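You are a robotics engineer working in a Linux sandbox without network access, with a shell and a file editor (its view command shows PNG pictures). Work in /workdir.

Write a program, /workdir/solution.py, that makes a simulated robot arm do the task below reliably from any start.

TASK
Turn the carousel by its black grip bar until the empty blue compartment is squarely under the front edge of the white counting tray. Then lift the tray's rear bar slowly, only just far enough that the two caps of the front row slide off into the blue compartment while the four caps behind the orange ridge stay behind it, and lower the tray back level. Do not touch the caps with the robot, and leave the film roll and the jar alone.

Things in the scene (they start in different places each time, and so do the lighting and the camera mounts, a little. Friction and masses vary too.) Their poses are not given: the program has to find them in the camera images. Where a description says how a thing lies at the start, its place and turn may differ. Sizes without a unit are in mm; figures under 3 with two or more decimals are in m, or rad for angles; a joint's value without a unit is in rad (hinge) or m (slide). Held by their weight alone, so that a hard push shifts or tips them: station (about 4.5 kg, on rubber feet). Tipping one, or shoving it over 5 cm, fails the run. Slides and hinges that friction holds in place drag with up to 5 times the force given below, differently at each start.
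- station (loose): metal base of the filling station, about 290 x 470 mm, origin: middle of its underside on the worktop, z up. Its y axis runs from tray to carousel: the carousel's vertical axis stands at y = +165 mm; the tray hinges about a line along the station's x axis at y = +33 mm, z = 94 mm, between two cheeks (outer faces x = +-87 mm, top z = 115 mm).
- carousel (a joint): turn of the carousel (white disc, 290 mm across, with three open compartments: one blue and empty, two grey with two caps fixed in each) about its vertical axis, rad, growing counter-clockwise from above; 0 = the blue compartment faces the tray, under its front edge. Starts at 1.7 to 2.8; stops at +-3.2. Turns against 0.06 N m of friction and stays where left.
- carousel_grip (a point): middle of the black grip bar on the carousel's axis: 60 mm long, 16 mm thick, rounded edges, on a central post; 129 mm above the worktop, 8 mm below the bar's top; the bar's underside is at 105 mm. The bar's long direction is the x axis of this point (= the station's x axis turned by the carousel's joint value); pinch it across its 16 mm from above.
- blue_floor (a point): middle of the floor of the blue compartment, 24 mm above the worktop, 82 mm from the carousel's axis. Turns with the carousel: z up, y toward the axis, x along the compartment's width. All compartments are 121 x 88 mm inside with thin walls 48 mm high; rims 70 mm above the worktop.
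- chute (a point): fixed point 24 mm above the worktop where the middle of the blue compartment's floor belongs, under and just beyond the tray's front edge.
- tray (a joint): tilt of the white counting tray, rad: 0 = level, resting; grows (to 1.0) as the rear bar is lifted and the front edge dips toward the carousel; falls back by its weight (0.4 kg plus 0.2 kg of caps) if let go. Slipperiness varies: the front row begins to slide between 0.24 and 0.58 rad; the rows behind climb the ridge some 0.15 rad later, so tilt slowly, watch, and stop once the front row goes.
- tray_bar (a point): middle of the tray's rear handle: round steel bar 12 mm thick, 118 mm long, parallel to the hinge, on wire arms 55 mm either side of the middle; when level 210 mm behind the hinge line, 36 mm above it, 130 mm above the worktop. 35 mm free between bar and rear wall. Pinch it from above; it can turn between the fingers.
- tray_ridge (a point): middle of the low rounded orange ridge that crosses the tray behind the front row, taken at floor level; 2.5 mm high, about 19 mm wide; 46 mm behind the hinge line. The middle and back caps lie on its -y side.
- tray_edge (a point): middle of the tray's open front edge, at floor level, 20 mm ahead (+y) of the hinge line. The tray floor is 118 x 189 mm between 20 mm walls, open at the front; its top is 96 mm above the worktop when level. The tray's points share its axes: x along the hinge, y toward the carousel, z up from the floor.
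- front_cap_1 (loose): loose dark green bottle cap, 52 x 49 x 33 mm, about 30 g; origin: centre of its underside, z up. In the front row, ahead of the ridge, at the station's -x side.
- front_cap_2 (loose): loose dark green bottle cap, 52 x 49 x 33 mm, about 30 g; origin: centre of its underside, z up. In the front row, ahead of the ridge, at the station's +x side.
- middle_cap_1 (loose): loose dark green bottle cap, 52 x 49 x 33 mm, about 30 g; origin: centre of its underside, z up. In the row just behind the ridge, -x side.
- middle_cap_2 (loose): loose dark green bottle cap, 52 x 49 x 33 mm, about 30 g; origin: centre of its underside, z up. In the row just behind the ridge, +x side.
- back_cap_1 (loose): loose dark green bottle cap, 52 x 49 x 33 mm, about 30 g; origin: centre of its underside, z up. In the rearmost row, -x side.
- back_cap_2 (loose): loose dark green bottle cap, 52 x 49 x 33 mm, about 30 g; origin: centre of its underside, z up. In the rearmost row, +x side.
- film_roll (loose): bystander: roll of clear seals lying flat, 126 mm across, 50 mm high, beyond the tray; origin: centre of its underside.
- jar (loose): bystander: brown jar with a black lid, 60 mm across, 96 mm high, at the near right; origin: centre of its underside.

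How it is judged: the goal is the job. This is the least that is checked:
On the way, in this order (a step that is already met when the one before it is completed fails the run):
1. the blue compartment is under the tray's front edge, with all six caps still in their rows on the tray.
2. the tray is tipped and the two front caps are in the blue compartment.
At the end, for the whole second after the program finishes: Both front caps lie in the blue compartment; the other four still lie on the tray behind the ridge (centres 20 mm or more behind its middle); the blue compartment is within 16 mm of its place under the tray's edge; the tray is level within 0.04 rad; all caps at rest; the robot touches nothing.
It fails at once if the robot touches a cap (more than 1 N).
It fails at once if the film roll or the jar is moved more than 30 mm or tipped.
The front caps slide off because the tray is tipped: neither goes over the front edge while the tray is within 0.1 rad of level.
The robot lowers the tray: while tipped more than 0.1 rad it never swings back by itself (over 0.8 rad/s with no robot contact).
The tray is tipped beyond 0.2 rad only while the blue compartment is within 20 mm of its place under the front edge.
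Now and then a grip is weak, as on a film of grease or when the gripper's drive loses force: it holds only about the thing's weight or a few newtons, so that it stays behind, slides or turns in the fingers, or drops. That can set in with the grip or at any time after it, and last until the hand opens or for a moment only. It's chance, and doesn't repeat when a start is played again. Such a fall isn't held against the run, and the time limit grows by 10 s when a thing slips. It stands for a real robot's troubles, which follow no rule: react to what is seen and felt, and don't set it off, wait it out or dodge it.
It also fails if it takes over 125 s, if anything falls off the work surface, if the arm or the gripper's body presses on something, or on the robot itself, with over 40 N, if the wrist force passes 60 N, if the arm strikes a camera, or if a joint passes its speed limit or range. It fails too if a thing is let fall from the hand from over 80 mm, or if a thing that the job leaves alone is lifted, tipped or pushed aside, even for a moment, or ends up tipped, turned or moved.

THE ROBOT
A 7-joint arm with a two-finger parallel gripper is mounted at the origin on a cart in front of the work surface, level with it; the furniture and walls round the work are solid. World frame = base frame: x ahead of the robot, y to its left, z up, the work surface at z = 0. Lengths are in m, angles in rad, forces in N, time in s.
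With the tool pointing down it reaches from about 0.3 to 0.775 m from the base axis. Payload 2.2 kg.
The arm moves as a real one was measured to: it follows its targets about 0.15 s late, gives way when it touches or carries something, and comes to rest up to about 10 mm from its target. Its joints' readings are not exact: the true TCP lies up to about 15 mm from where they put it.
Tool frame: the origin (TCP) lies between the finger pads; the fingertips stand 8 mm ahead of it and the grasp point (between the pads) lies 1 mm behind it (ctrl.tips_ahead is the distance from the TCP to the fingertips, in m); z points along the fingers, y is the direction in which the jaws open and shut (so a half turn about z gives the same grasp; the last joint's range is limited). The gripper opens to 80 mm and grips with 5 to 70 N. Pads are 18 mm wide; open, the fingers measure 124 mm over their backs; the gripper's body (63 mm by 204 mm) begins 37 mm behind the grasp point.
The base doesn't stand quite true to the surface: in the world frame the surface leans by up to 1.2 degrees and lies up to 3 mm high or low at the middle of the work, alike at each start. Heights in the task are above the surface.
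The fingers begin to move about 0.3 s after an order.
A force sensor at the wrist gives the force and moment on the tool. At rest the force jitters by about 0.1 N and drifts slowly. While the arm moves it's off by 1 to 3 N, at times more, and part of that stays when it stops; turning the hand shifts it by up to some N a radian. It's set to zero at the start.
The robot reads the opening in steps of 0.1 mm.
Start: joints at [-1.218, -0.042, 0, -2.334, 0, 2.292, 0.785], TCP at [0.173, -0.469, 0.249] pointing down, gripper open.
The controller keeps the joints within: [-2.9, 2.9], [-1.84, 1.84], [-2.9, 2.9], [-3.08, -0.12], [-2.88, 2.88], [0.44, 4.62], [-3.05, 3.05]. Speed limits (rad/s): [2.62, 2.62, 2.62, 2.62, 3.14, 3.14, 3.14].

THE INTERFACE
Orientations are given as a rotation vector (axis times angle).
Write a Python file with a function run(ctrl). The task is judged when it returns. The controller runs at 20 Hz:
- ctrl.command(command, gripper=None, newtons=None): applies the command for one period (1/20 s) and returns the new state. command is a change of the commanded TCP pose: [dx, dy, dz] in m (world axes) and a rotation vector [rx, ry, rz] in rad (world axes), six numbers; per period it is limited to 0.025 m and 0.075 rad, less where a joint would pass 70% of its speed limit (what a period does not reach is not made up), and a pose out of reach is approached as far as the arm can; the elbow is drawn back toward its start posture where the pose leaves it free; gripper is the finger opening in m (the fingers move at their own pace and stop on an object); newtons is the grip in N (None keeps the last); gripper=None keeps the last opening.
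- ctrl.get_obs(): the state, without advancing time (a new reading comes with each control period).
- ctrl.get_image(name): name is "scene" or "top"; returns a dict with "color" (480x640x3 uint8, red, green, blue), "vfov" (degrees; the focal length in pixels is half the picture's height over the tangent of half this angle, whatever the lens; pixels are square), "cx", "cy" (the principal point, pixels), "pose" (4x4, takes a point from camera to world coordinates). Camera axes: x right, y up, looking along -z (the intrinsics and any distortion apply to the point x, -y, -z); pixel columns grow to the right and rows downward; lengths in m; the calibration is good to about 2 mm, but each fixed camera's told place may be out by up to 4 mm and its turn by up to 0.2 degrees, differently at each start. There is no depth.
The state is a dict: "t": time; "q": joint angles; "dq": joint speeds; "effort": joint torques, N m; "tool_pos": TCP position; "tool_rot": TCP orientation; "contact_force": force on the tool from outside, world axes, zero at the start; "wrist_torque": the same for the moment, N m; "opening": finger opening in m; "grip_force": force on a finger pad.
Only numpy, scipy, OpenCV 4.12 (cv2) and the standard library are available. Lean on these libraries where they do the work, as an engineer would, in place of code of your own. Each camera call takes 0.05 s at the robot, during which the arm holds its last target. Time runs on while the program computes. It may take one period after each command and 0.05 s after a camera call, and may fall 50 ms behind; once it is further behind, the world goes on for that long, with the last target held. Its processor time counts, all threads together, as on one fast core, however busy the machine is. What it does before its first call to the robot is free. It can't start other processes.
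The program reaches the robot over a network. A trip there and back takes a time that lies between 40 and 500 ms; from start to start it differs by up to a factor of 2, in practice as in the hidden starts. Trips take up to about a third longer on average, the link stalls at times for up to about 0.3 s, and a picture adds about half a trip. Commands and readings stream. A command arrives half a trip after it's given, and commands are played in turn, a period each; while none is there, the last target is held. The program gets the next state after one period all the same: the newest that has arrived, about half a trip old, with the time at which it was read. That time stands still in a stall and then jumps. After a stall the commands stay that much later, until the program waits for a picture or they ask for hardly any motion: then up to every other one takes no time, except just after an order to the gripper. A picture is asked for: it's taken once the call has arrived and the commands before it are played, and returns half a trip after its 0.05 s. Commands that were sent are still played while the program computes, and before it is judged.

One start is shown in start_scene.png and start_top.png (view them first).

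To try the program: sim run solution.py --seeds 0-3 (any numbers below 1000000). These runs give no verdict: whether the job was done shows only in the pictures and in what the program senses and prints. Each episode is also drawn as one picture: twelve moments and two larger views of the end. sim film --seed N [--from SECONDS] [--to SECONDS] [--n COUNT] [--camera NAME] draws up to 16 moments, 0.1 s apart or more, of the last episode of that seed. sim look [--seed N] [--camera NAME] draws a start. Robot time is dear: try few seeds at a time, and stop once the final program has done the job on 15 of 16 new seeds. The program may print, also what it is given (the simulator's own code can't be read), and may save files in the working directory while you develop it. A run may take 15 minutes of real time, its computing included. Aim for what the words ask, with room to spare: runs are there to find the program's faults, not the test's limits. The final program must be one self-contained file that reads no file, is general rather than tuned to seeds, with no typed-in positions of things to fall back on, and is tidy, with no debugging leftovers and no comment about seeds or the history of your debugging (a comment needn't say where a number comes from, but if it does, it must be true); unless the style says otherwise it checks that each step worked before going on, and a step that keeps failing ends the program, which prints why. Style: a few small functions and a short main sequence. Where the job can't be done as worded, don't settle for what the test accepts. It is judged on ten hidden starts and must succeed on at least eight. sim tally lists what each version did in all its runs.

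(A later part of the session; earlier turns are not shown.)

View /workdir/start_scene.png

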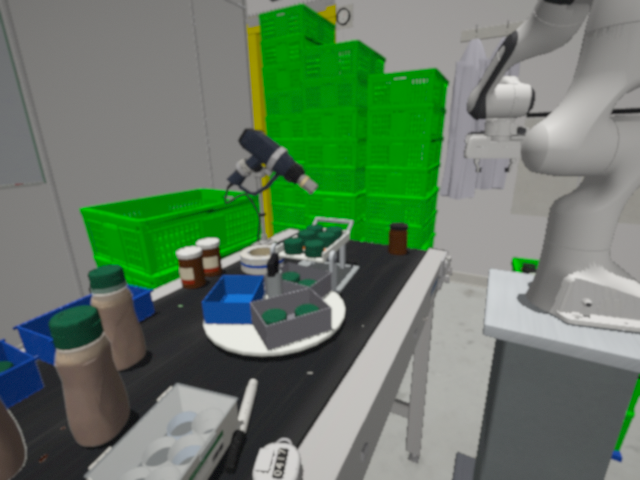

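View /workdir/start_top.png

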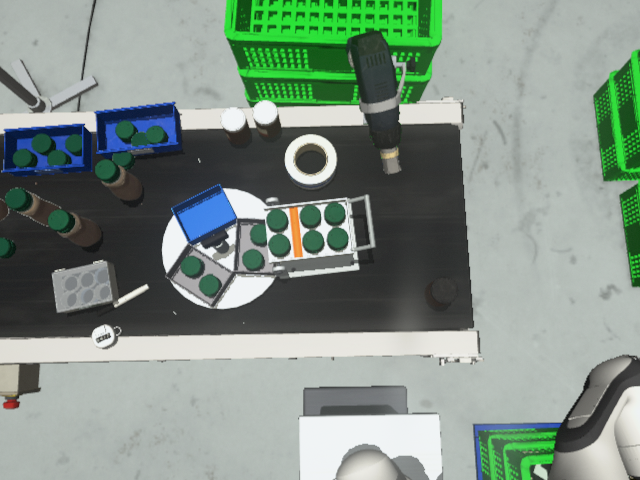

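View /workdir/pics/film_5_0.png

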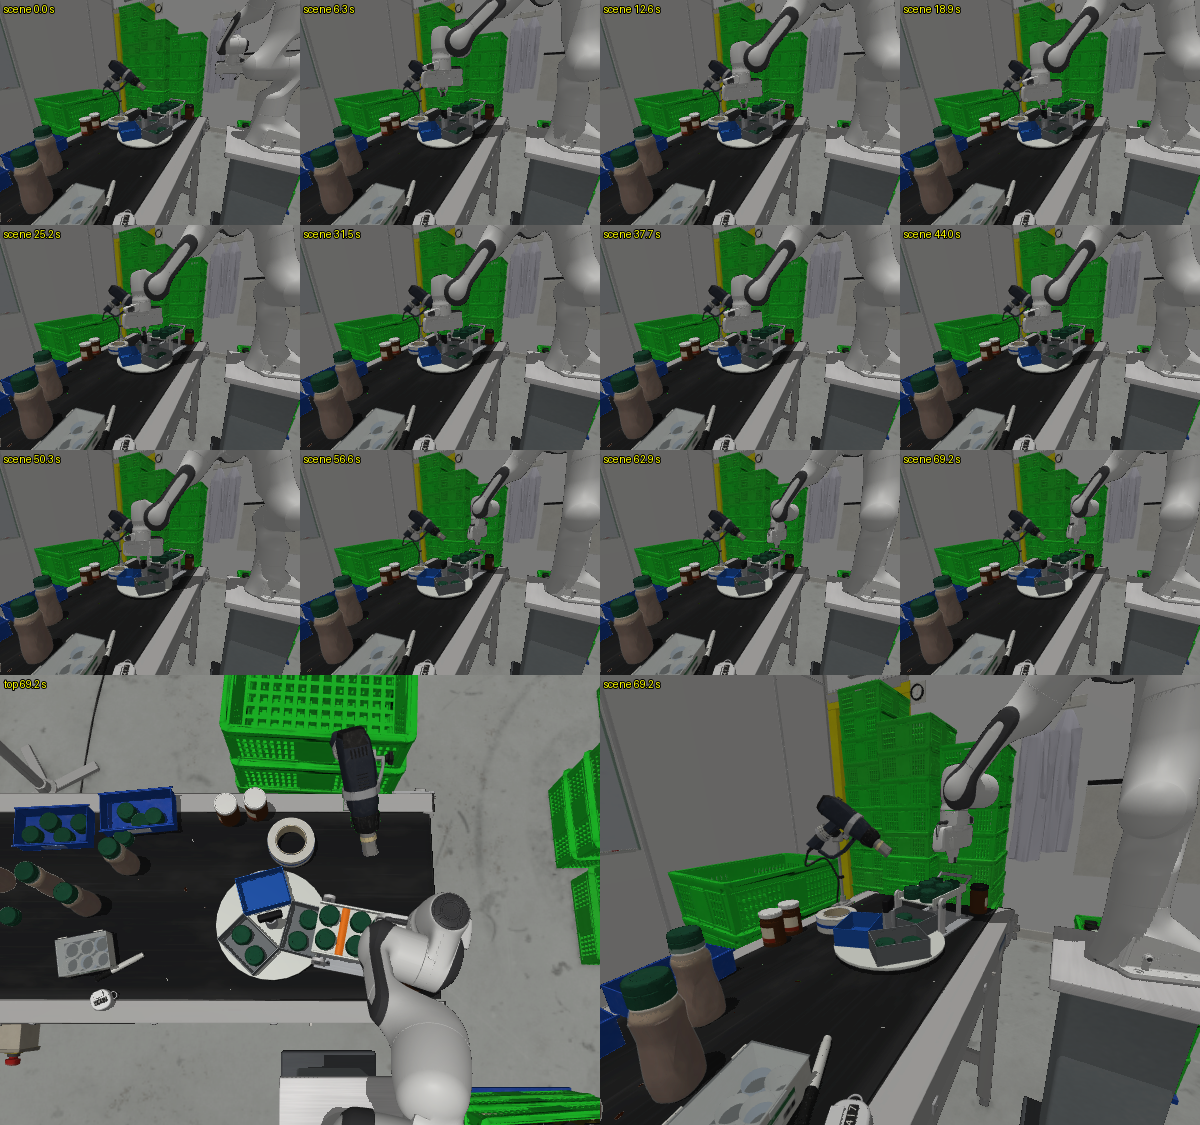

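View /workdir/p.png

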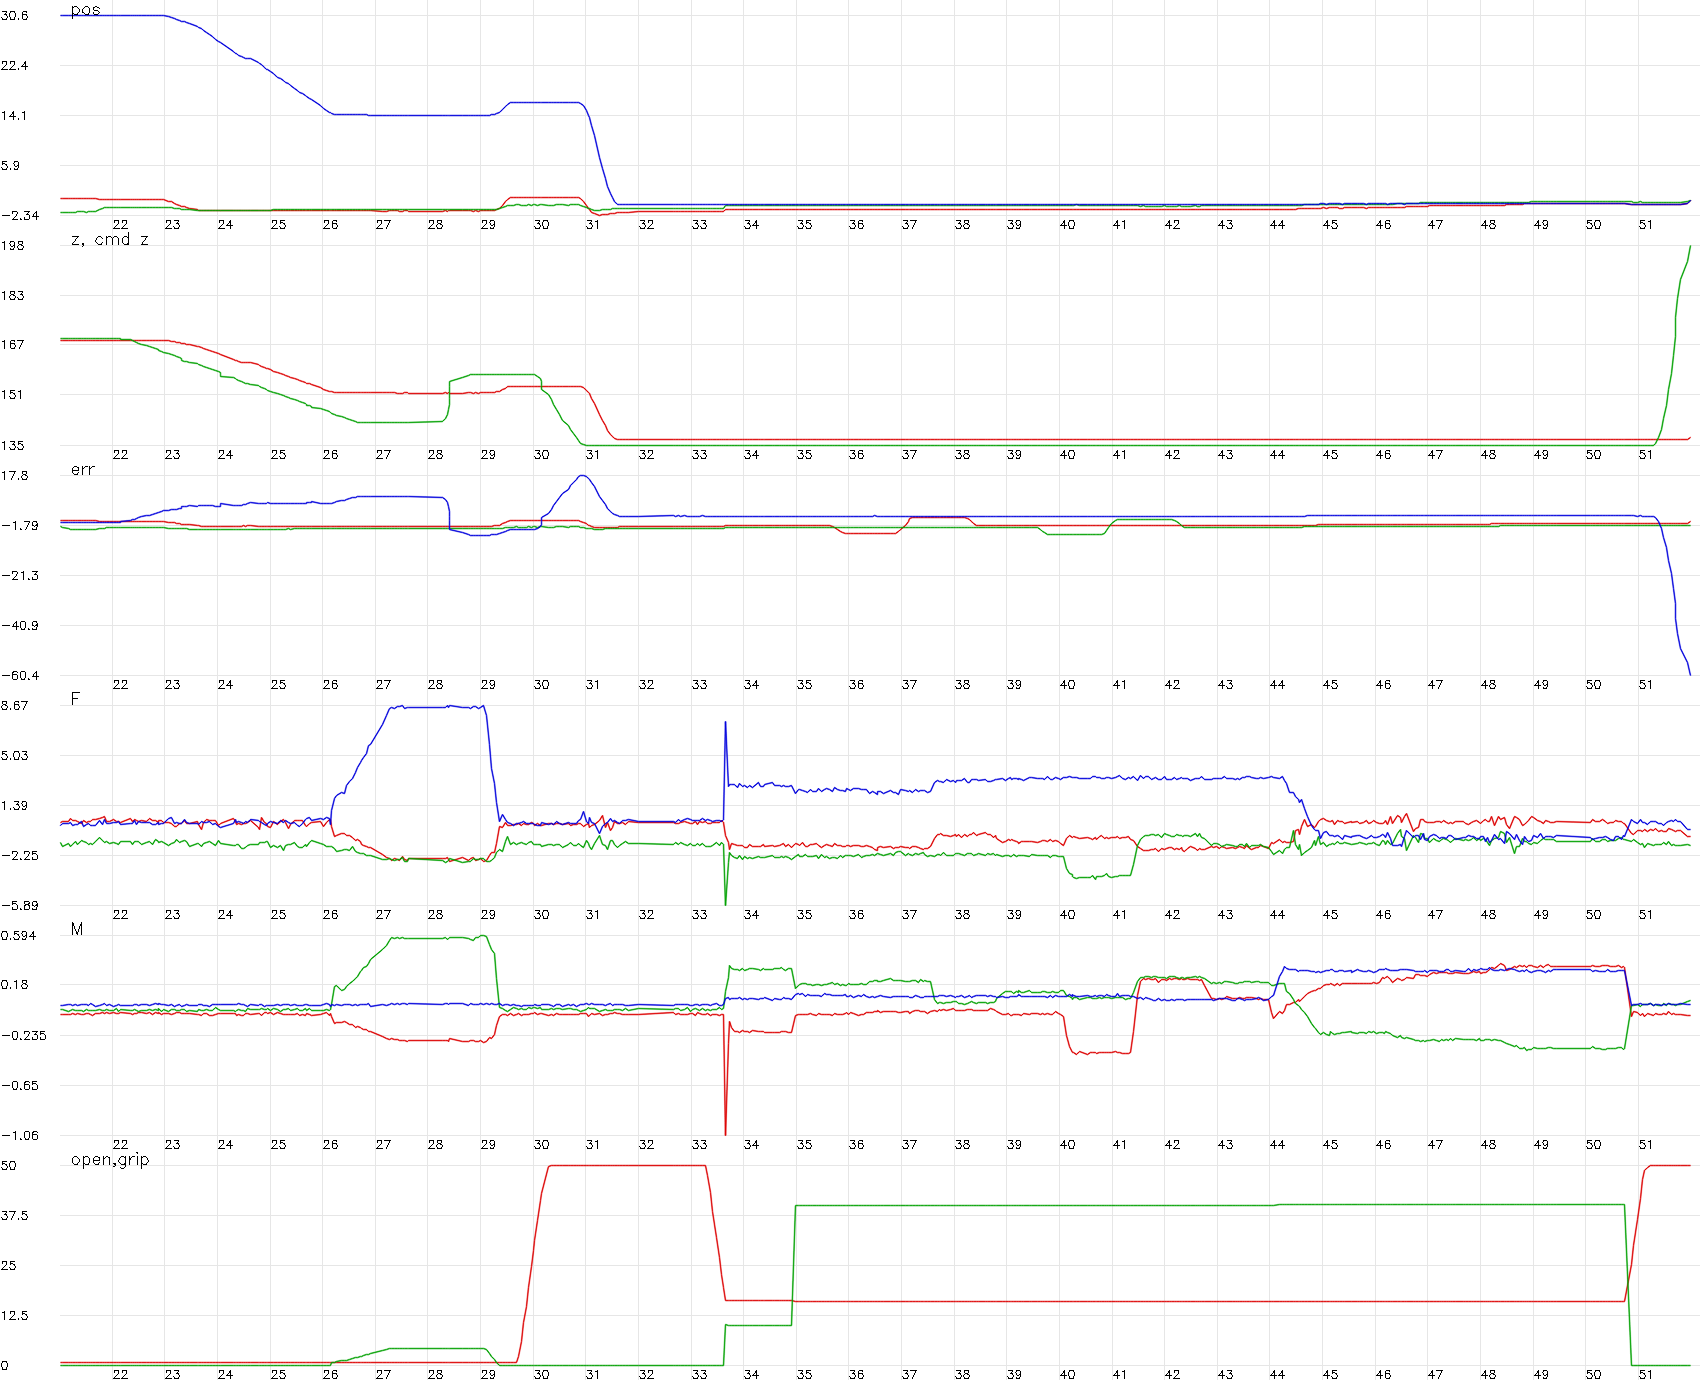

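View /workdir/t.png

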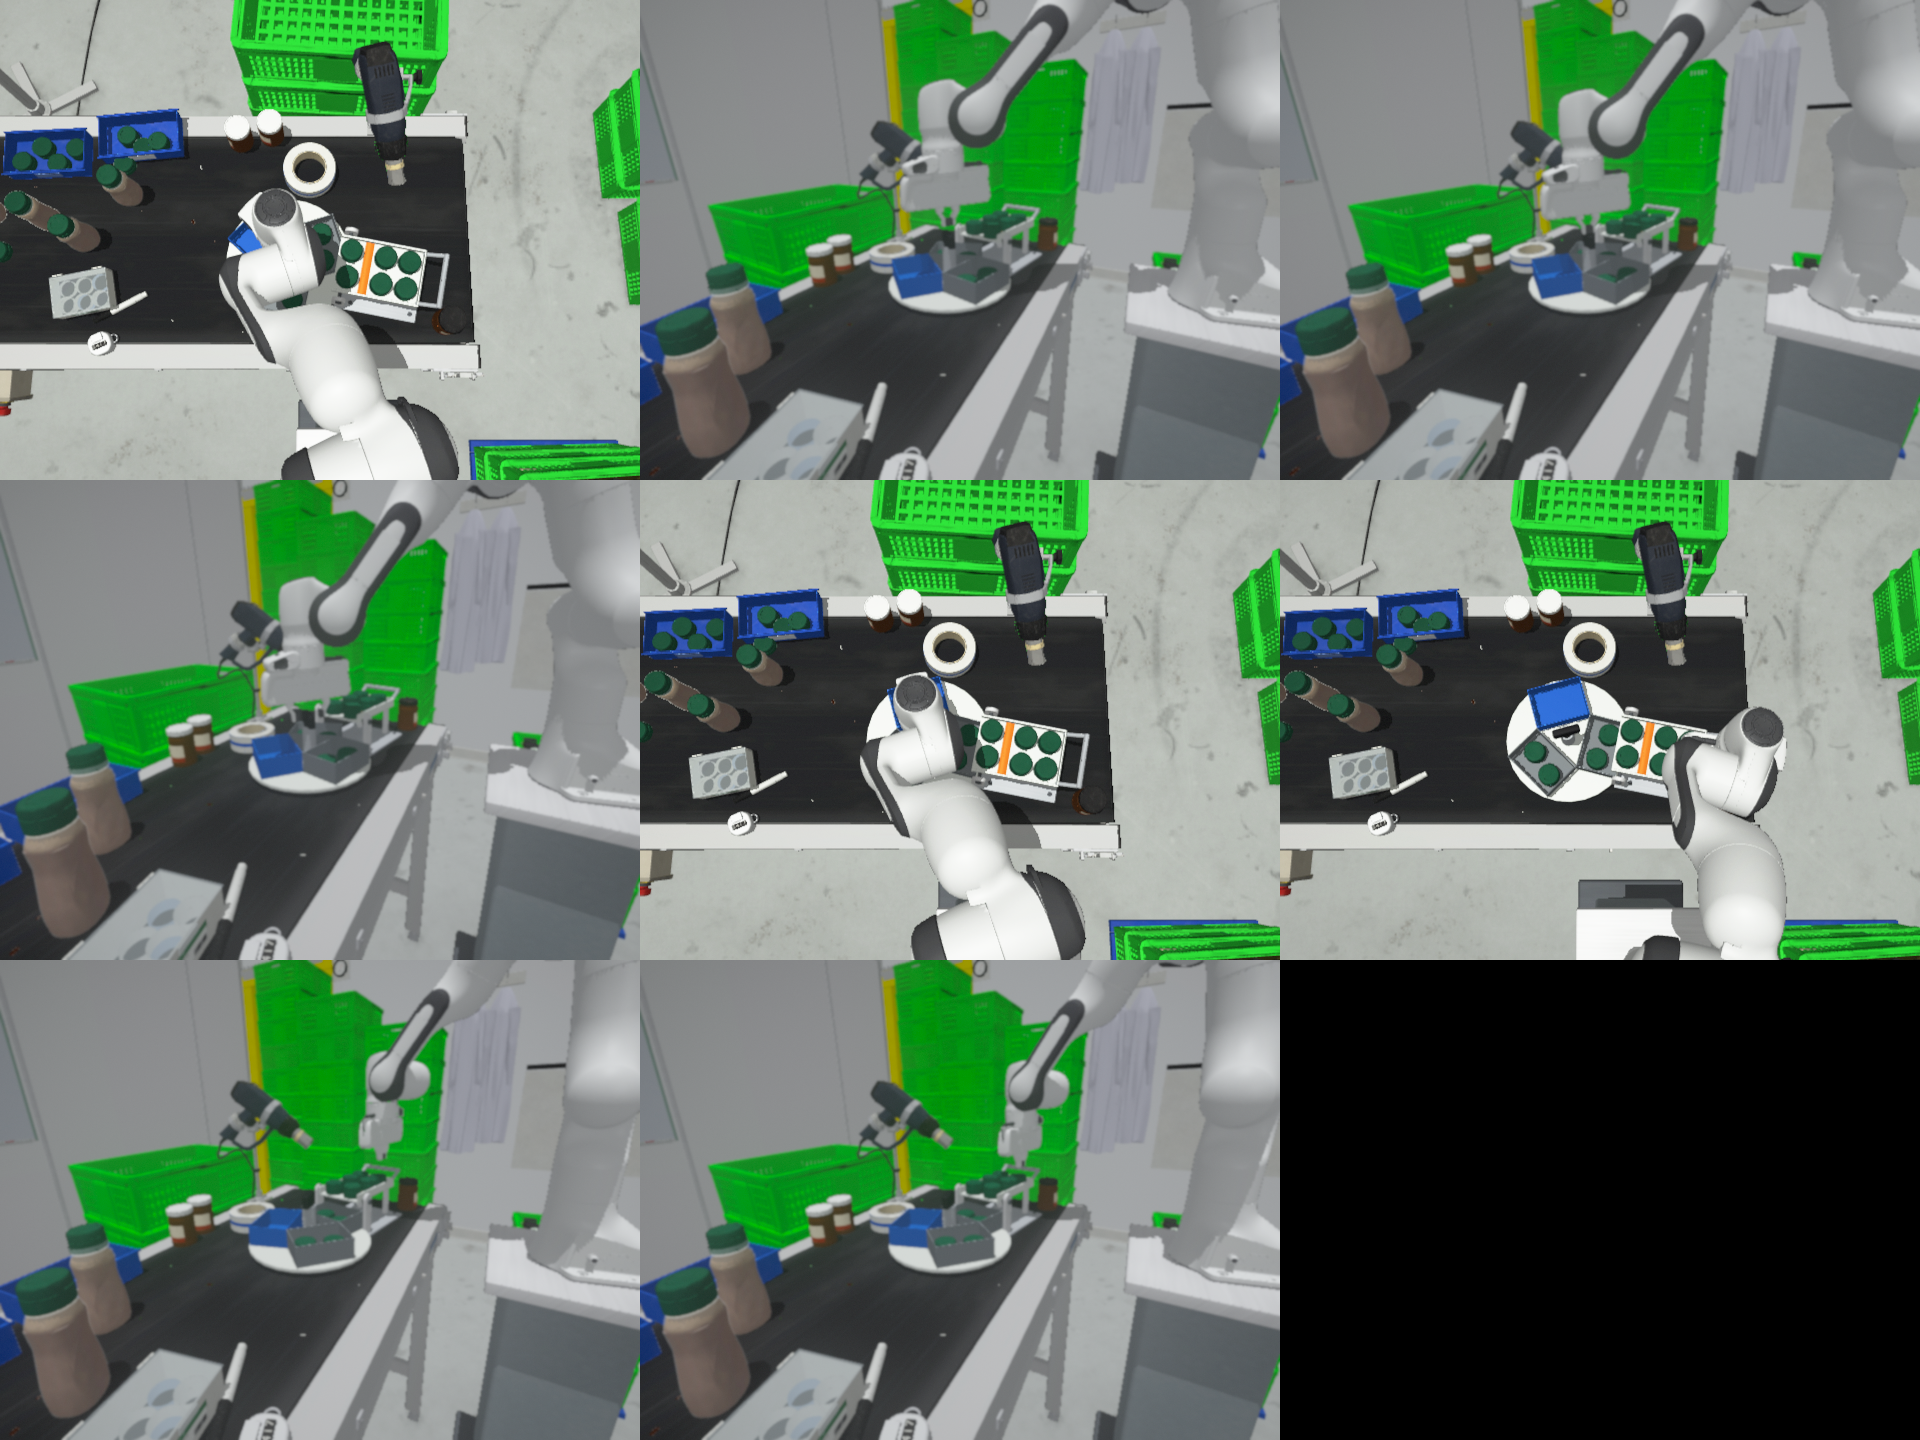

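```bash
cd /workdir; cat > solution.py <<'E'
"""Turn the blue compartment under the counting tray, then tip the tray's front row into it.

The top camera finds the station and watches the caps. Each bar is located by touch before it
is pinched, because neither the camera nor the joint readings are exact enough on their own.
"""
import itertools

import cv2
import numpy as np
from scipy.optimize import least_squares
from scipy.spatial.transform import Rotation


def box(centre, half):
    """The eight corners of an axis-aligned box."""
    return np.array(centre) + np.array(list(itertools.product((-1, 1), repeat=3))) * half


# Station frame.
AXIS = np.array([0.0, 0.165, 0.0])
HINGE = np.array([0.0, 0.033, 0.094])
GRIP_TOP = np.array([0.0, 0.165, 0.137])
GRIP_THICKNESS = 0.016
# Carousel frame.
BLUE = box((0, -0.082, 0.046), (0.0625, 0.046, 0.024))
# Tray frame, origin on the hinge line.
BAR = np.array([0.0, -0.210, 0.036])
BAR_THICKNESS = 0.012
EDGE = np.array([0.0, 0.020, 0.002])
RIDGE = box((0, -0.046, 0.003), (0.059, 0.0095, 0.0005))
FRONT_PLACES = [box((x, -0.004, 0.002), (0.014, 0.018, 0)) for x in (-0.029, 0.029)]
REAR_ROWS = box((0, -0.108, 0.018), (0.059, 0.062, 0.016))

HUES = {"orange": (6, 22), "green": (66, 90), "blue": (100, 118)}
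CAP_AREA = np.pi * 0.026 * 0.0245

PERIOD = 0.05
TRAVEL_HEIGHT = 0.22
FORCE_LIMIT = 30.0
TOUCH_FORCE = 3.5
PINCH_DEPTH = 0.019      # fingertips beyond the top of a bar
LEAN = 0.3               # keeps the forearm out of the camera's view of the front row
TURN_TOLERANCE = 0.04
TILT_START, TILT_STEP, TILT_LIMIT = 0.2, 0.015, 0.72
TRIES = 4


class Failure(Exception):
    """A step that cannot be completed."""


# ---------------------------------------------------------------- geometry and vision

def rot(axis, angle):
    return Rotation.from_euler(axis, angle)


def on_station(station, points):
    """World position of station points; station is (x, y, yaw, carousel turn)."""
    return rot("z", station[2]).apply(points) + (station[0], station[1], 0)


def on_tray(station, tilt, points):
    return on_station(station, HINGE + rot("x", -tilt).apply(points))


def on_carousel(station, points):
    return on_station(station, AXIS + rot("z", station[3]).apply(points))


def focal(image):
    return image["color"].shape[0] / 2 / np.tan(np.radians(image["vfov"]) / 2)


def silhouette(image, points):
    """Convex outline, in pixels, of world points."""
    local = (points - image["pose"][:3, 3]) @ image["pose"][:3, :3]
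    pixels = local[:, :2] / local[:, 2:] * (-1, 1) * focal(image) + (image["cx"], image["cy"])
    return cv2.convexHull(pixels.astype(np.float32))


def unproject(image, pixels, height):
    """World x, y at which the pixels' rays meet a level plane."""
    xy = (pixels - (image["cx"], image["cy"])) / focal(image) * (1, -1)
    rays = np.c_[xy, -np.ones(len(xy))] @ image["pose"][:3, :3].T
    eye = image["pose"][:3, 3]
    return (eye + rays * (height - eye[2]) / rays[:, 2:])[:, :2]


def colour_mask(image, name):
    low, high = HUES[name]
    return cv2.inRange(cv2.cvtColor(image["color"], cv2.COLOR_RGB2HSV), (low, 100, 25), (high, 255, 255))


def patches(image, name, height):
    """Outline, and enclosing rectangle on a level plane, of every sizeable patch of a colour."""
    contours, _ = cv2.findContours(colour_mask(image, name), cv2.RETR_EXTERNAL, cv2.CHAIN_APPROX_NONE)
    outlines = [c[:, 0].astype(float) for c in contours if cv2.contourArea(c) > 150]
    if not outlines:
        raise Failure(f"nothing {name} is in view")
    return [(o, cv2.minAreaRect(unproject(image, o, height).astype(np.float32))) for o in outlines]


def misfit(image, outline, corners):
    """Pixel distances from a patch's outline to the silhouette of a model part."""
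    hull = silhouette(image, corners)
    return np.array([cv2.pointPolygonTest(hull, tuple(p), True) for p in outline]) - 0.5


def find_station(image):
    """Fit (x, y, yaw, carousel turn) to the orange ridge and the blue compartment; tray level."""
    ridge_middle, ridge_size = HINGE + RIDGE.mean(axis=0), np.ptp(RIDGE, axis=0)[:2]
    ridge, (ridge_xy, sides, degrees) = min(patches(image, "orange", ridge_middle[2]),
                                            key=lambda p: np.abs(np.sort(p[1][1]) - np.sort(ridge_size)).sum())
    blue, (blue_xy, _, _) = min(patches(image, "blue", BLUE[:, 2].max()),
                                key=lambda p: np.linalg.norm(np.subtract(p[1][0], ridge_xy)))
    across = np.radians(degrees) + (np.pi / 2 if sides[0] > sides[1] else 0)
    forward = np.array([np.cos(across), np.sin(across)])
    forward *= np.sign(forward @ np.subtract(blue_xy, ridge_xy))
    yaw = np.arctan2(-forward[0], forward[1])
    origin = ridge_xy - forward * ridge_middle[1]
    spoke = rot("z", -yaw).apply([*(blue_xy - origin), 0]) - AXIS
    guess = np.array([*origin, yaw, np.arctan2(spoke[0], -spoke[1])])

    edge = HINGE + EDGE
    blue = blue[(unproject(image, blue, edge[2]) - origin) @ forward > edge[1] + 0.01]  # not the tray's edge
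    fit = least_squares(lambda s: np.r_[misfit(image, ridge, on_tray(s - 10, 0, RIDGE)),
                                        misfit(image, blue, on_carousel(s - 10, BLUE))],
                        guess + 10, diff_step=2e-5, loss="soft_l1", f_scale=0.7)
    if np.median(np.abs(fit.fun)) > 1.5:
        raise Failure("the station does not match the picture")
    return fit.x - 10


def green_in(image, corners):
    """Cap-coloured share of a part's silhouette, and that area as a number of caps."""
    region = np.zeros(image["color"].shape[:2], np.uint8)
    cv2.fillConvexPoly(region, np.round(silhouette(image, corners)).astype(np.int32), 1)
    green = colour_mask(image, "green")[region > 0] > 0
    depth = (image["pose"][:3, 3] - corners.mean(axis=0)) @ image["pose"][:3, 2]
    return green.mean(), green.sum() * (depth / focal(image)) ** 2 / CAP_AREA


def front_cover(image, station, tilt):
    """How much of each of the two front places is covered by a cap, 0 to 1."""
    return np.array([green_in(image, on_tray(station, tilt, place))[0] for place in FRONT_PLACES])


# ---------------------------------------------------------------- arm

def hand(yaw, lean):
    """Tool orientation: pointing down, turned by yaw, leaning about its x axis."""
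    return rot("z", yaw) * rot("x", np.pi + lean)


class Arm:
    """Streams poses (x, y, z, yaw, lean) to the controller and keeps the latest reading."""

    def __init__(self, ctrl):
        self.ctrl = ctrl
        self.obs = ctrl.get_obs()
        x_axis = Rotation.from_rotvec(self.obs["tool_rot"]).apply([1, 0, 0])
        self.target = np.array([*self.position, np.arctan2(x_axis[1], x_axis[0]), 0.0])
        self.offset = np.zeros(3)  # arm's reading minus camera's estimate, learnt by touch

    @property
    def position(self):
        return np.array(self.obs["tool_pos"])

    @property
    def yaw(self):
        lag = Rotation.from_rotvec(self.obs["tool_rot"]) * hand(*self.target[3:]).inv()
        return self.target[3] + lag.as_rotvec()[2]

    def step(self, pose, **fingers):
        turn = hand(*pose[3:]) * hand(*self.target[3:]).inv()
        self.obs = self.ctrl.command(np.r_[pose[:3] - self.target[:3], turn.as_rotvec()], **fingers)
        self.target = np.array(pose)
        if np.linalg.norm(self.obs["contact_force"]) > FORCE_LIMIT:
            raise Failure("the hand met an unexpected force")

    def look(self):
        """A top picture, taken after all commands so far have been played."""
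        image = self.ctrl.get_image("top")
        self.obs = self.ctrl.get_obs()
        return image

    def rest(self):
        """Wait until the commands have been played and the arm stands still."""
        self.look()
        for _ in range(30):
            self.step(self.target)
            if np.abs(self.obs["dq"]).max() < 0.01:
                break

    def move(self, pose, speed=0.22):
        start, change = self.target, pose - self.target
        seconds = max(np.linalg.norm(change[:3]) / speed, np.abs(change[3:]).max() / 0.9, 0.3)
        for share in ease(seconds):
            self.step(start + share * change)

    def reach(self, pose, speed=0.22, tolerance=0.002):
        """Move, then take out the error that joint friction leaves."""
        self.move(pose, speed)
        self.rest()
        for _ in range(2):
            error = pose[:3] - self.position
            if np.linalg.norm(error) < tolerance:
                break
            self.move(self.target + np.r_[error, 0, 0], speed)
            self.rest()

    def give_way(self, yaw):
        """One period at the given yaw, letting the target drift to where the held bar keeps the hand."""
        drift = 0.15 * (self.position - self.target[:3])
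        self.step(np.r_[self.target[:3] + drift, yaw, self.target[4]])

    def fingers(self, opening, newtons):
        """Order an opening and wait until the fingers reach it or press on something."""
        self.step(self.target, gripper=opening, newtons=newtons)
        for _ in range(50):
            self.step(self.target)
            pressing = opening < self.obs["opening"] and self.obs["grip_force"] > 0.8 * newtons
            if pressing or abs(self.obs["opening"] - opening) < 0.002:
                break

    def holds(self, thickness):
        return abs(self.obs["opening"] - thickness) < 0.002 and self.obs["grip_force"] > 15


def ease(seconds):
    """Shares of a motion, one per period, that start and stop smoothly."""
    u = np.linspace(0, 1, int(np.ceil(seconds / PERIOD)) + 1)[1:]
    return u * u * (3 - 2 * u)


def hover(arm, point, yaw, lean, opening):
    """Go to travel height over a point, setting the fingers on the way."""
    arm.step(arm.target, gripper=opening, newtons=20)
    inward = hand(yaw, lean).apply([0, 0, 1])
    arm.move(np.r_[point + arm.offset + inward * (TRAVEL_HEIGHT - point[2]) / inward[2], yaw, lean])


def touch(arm, inward, distance):
    """Creep along a direction until the fingertips rest on something; says whether they did."""
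    free = np.array(arm.obs["contact_force"])
    for _ in range(int(distance / 0.0005)):
        arm.step(arm.target + np.r_[0.0005 * inward, 0, 0])
        if (free - arm.obs["contact_force"]) @ inward > TOUCH_FORCE:
            arm.rest()
            if (free - arm.obs["contact_force"]) @ inward > TOUCH_FORCE:
                return True
    return False


def pinch(arm, top, yaw, lean, thickness, margin, newtons):
    """Feel for the top of a bar, known to within margin, and pinch it; says whether that worked."""
    _, across, inward = hand(yaw, lean).as_matrix().T

    def pose(depth):
        return np.r_[top + arm.offset + (depth - arm.ctrl.tips_ahead) * inward, yaw, lean]

    hover(arm, top, yaw, lean, thickness / 2)
    arm.reach(pose(-margin), 0.1, 0.004)
    if not touch(arm, inward, 2 * margin + 0.008):
        return False
    arm.offset += inward * (inward @ (arm.position - pose(0)[:3]))
    print("touch", arm.offset.round(4), arm.obs["contact_force"].round(1))
    arm.move(pose(-0.01), 0.05)
    arm.fingers(thickness + 0.028, 20)
    arm.reach(pose(PINCH_DEPTH), 0.04)
    print("down", (arm.position - pose(PINCH_DEPTH)[:3]).round(4))
    arm.fingers(0.0, 12)
    for _ in range(10):
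        arm.give_way(yaw)
    arm.fingers(0.0, newtons)
    aside = across @ (arm.position - pose(PINCH_DEPTH)[:3])
    arm.offset += across * aside
    print("pinch", round(aside, 4), arm.obs["opening"], arm.obs["grip_force"], arm.obs["contact_force"].round(1))
    return arm.holds(thickness) and abs(aside) < thickness / 2 + 0.004  # else the touch was off the bar's top


def let_go(arm, opening):
    """Open the fingers and draw the hand back to travel height."""
    arm.fingers(opening, 20)
    inward = hand(*arm.target[3:]).apply([0, 0, 1])
    rise = max(TRAVEL_HEIGHT - arm.target[2], 0.0)
    arm.move(arm.target + np.r_[inward * rise / inward[2], 0, 0], 0.12)


# ---------------------------------------------------------------- the job

def survey(arm, station):
    """Look at the station from over the tray's bar, where the arm hides neither ridge nor carousel."""
    hover(arm, on_tray(station, 0, BAR), station[2], LEAN, BAR_THICKNESS / 2)
    arm.rest()
    image = arm.look()
    return find_station(image), image


def swing(arm, yaw):
    """Turn the pinched grip bar to a yaw; says whether the grip lasted."""
    for _ in range(3):
        start, change = arm.target[3], yaw - arm.yaw
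        if abs(change) < 0.006:
            break
        for share in ease(0.4 + abs(change) / 0.6):
            arm.give_way(start + share * change)
            if not arm.holds(GRIP_THICKNESS):
                return False
        arm.rest()
    return arm.holds(GRIP_THICKNESS)


def align_carousel(arm, station):
    """Bring the blue compartment under the tray's edge and return the station as then seen."""
    yaw_error, margin = 0.0, 0.022
    for _ in range(TRIES):
        top, yaw = on_station(station, GRIP_TOP), station[2] - yaw_error
        turned = pinch(arm, top, yaw + station[3], 0.0, GRIP_THICKNESS, margin, 45) and swing(arm, yaw)
        if turned:
            forward = rot("z", station[2]).apply([0, 1, 0])
            arm.offset += forward * (forward @ (arm.position - top - arm.offset))
            margin = 0.01
        print("turned", turned, arm.offset.round(4), arm.yaw - yaw, arm.obs["contact_force"].round(1))
        let_go(arm, max(arm.obs["opening"], GRIP_THICKNESS) + 0.02)
        station, _ = survey(arm, station)
        print("station", station.round(4))
        if abs(station[3]) < TURN_TOLERANCE:
            return station
        if turned and abs(station[3]) < 0.1:
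            yaw_error += station[3]
        print(f"The carousel is still {station[3]:.2f} rad off; gripping it again.")
    raise Failure("the blue compartment could not be brought under the tray")


class Tray:
    """The tray while its bar is pinched: moves the hand on the bar's arc."""

    def __init__(self, arm, station):
        self.arm, self.station = arm, station
        self.start_target, self.start_position = arm.target, arm.position
        self.ordered = 0.0

    @property
    def tilt(self):
        """The tilt that the hand's measured rise gives."""
        rise = self.arm.position[2] - self.start_position[2]
        return np.arcsin((BAR[2] + rise) / np.linalg.norm(BAR)) - np.arctan2(BAR[2], -BAR[1])

    def tip(self, tilt, rate):
        """Go to a tilt; stops early and returns False when the bar has left the fingers."""
        start = self.ordered
        for share in ease(max(abs(tilt - start) / rate, 0.25)):
            self.ordered = start + share * (tilt - start)
            shift = on_tray(self.station, self.ordered, BAR) - on_tray(self.station, 0, BAR)
            self.arm.step(self.start_target + np.r_[shift, 0, 0])
            if self.arm.obs["opening"] < BAR_THICKNESS / 2:
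                return False
        return True


def pour(tray):
    """Raise the tray in small steps until the front row has gone or the grip gives."""
    arm = tray.arm
    tray.tip(TILT_START, 0.1)
    before = None
    while arm.holds(BAR_THICKNESS) and tray.tilt < TILT_LIMIT:
        image = arm.look()
        cover = front_cover(image, tray.station, tray.tilt)
        print("tilt", round(tray.ordered, 3), round(tray.tilt, 3), cover.round(2), arm.obs["opening"], arm.obs["contact_force"].round(1))
        if cover.max() < 0.1:
            break
        sliding = before is not None and (before - cover).max() > 0.08
        before = cover
        tray.tip(tray.ordered + (0 if sliding else TILT_STEP), 0.06)


def empty_front_row(arm, station):
    """Tip the front row into the blue compartment, lower the tray and return the last view."""
    for _ in range(TRIES):
        top = on_tray(station, 0, BAR) - hand(station[2], LEAN).apply([0, 0, BAR_THICKNESS / 2])
        if pinch(arm, top, station[2], LEAN, BAR_THICKNESS, 0.012, 30):
            tray = Tray(arm, station)
            pour(tray)
            if tray.tip(0.05, 0.2) and tray.tip(-0.02, 0.06):
                arm.rest()
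            print("lowered", round(tray.tilt, 3), arm.obs["opening"], arm.obs["contact_force"].round(1))
        let_go(arm, BAR_THICKNESS + 0.02)
        station, image = survey(arm, station)
        if front_cover(image, station, 0).max() < 0.1:
            return station, image
        if abs(station[3]) > TURN_TOLERANCE:
            station = align_carousel(arm, station)
        print("A front cap is still on the tray; gripping the bar again.")
    raise Failure("the front row could not be tipped off the tray")


def check_result(station, image):
    poured = green_in(image, on_carousel(station, BLUE))[1]
    kept = green_in(image, on_tray(station, 0, REAR_ROWS))[1]
    print("result", station.round(4), poured, kept)


def run(ctrl):
    arm = Arm(ctrl)
    try:
        station = find_station(arm.look())
        print("station", station.round(4))
        station = align_carousel(arm, station)
        check_result(*empty_front_row(arm, station))
    except Failure as failure:
        print(f"Stopped: {failure}.")
E
cat > go.sh <<'E'
#!/bin/bash
cd /workdir; cat solution.py rec.py > dev.py; sim run dev.py --seeds $1
E
chmod +x go.sh; ./go.sh 1
```

```text
seed 1: ran (54.68 s, 0.09 s of it while the program computed)
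  peaks (forces smoothed over 0.04 s; joint_speed as a share of its limit): {'wrist_N': 11.83, 'joint_speed': 0.3}
  printed:
    [  0.3 #0] station [0.4986 0.1448 0.1772 2.0521]
    [  8.2 #142] touch [-0.     -0.      0.0064] [-4.4 -1.5 11. ]
    [ 12.4 #200] down [-0.0001 -0.0005 -0.0001]
    [ 14.1 #235] pinch 0.0017 0.015862 44.669680523065836 [-5.6 -1.   5.8]
    [ 19.6 #329] turned True [ 0.0026 -0.0064  0.0064] -0.005375663264506919 [-5.1 -2.4  5.8]
    [ 24.1 #401] station [ 0.4985  0.1447  0.1814 -0.0122]
    [ 28.4 #471] touch [ 0.0026 -0.0062  0.006 ] [-1.9 -1.3  7.9]
    [ 32.5 #529] down [-0.0011  0.0003  0.0005]
    [ 34.3 #564] pinch 0.0039 0.011227 30.005181971937418 [ 0.2 -0.8 -1.7]
    [ 36.7 #604] tilt 0.2 0.149 [1.   0.99] 0.011124 [-4.8 -1.9 -2.8]
    [ 37.5 #610] tilt 0.215 0.164 [1. 1.] 0.011124 [-4.6 -1.7 -2.6]
    [ 38.1 #616] tilt 0.23 0.176 [1. 1.] 0.011124 [-5.  -1.8 -2.9]
    [ 38.9 #622] tilt 0.245 0.192 [0.99 1.  ] 0.011124 [-4.4 -2.  -3. ]
    [ 39.7 #628] tilt 0.26 0.206 [0.99 1.  ] 0.011124 [-4.9 -1.6 -2.6]
    [ 40.4 #634] tilt 0.275 0.221 [0.99 1.  ] 0.011124 [-5.2 -2.3 -2.9]
    [ 41.2 #640] tilt 0.29 0.238 [1. 1.] 0.011124 [-4.8 -2.7 -2.5]
    [ 41.9 #646] tilt 0.305 0.253 [1. 1.] 0.011124 [-5.5 -3.1 -1.8]
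    [ 42.6 #652] tilt 0.32 0.267 [1. 1.] 0.011227 [-5.3 -3.1 -2.3]
    [ 43.3 #658] tilt 0.335 0.286 [1. 1.] 0.011227 [-5.4 -3.3 -2.2]
    [ 43.9 #664] tilt 0.35 0.298 [1. 1.] 0.011227 [-5.8 -4.  -1.2]
    [ 44.6 #670] tilt 0.365 0.314 [1. 1.] 0.011227 [-5.4 -4.1 -2.1]
    [ 45.3 #676] tilt 0.38 0.33 [1. 1.] 0.011227 [-5.5 -4.2 -1.8]
    [ 46.0 #682] tilt 0.395 0.345 [0.97 0.78] 0.011227 [-5.7 -4.7 -1.1]
    [ 46.8 #687] tilt 0.395 0.35 [0. 0.] 0.011227 [-5.4 -4.3 -1.2]
    [ 50.2 #747] lowered -0.0 0.011227 [1.5 0.9 2.4]
    [ 53.2 #791] result [ 0.4984  0.1447  0.1809 -0.0127] 1.5221082534200971 3.5297370738504608
    data/r516212544.pkl
seed 1 drawn, picture: /workdir/pics/film_6_1.png
1 run
```

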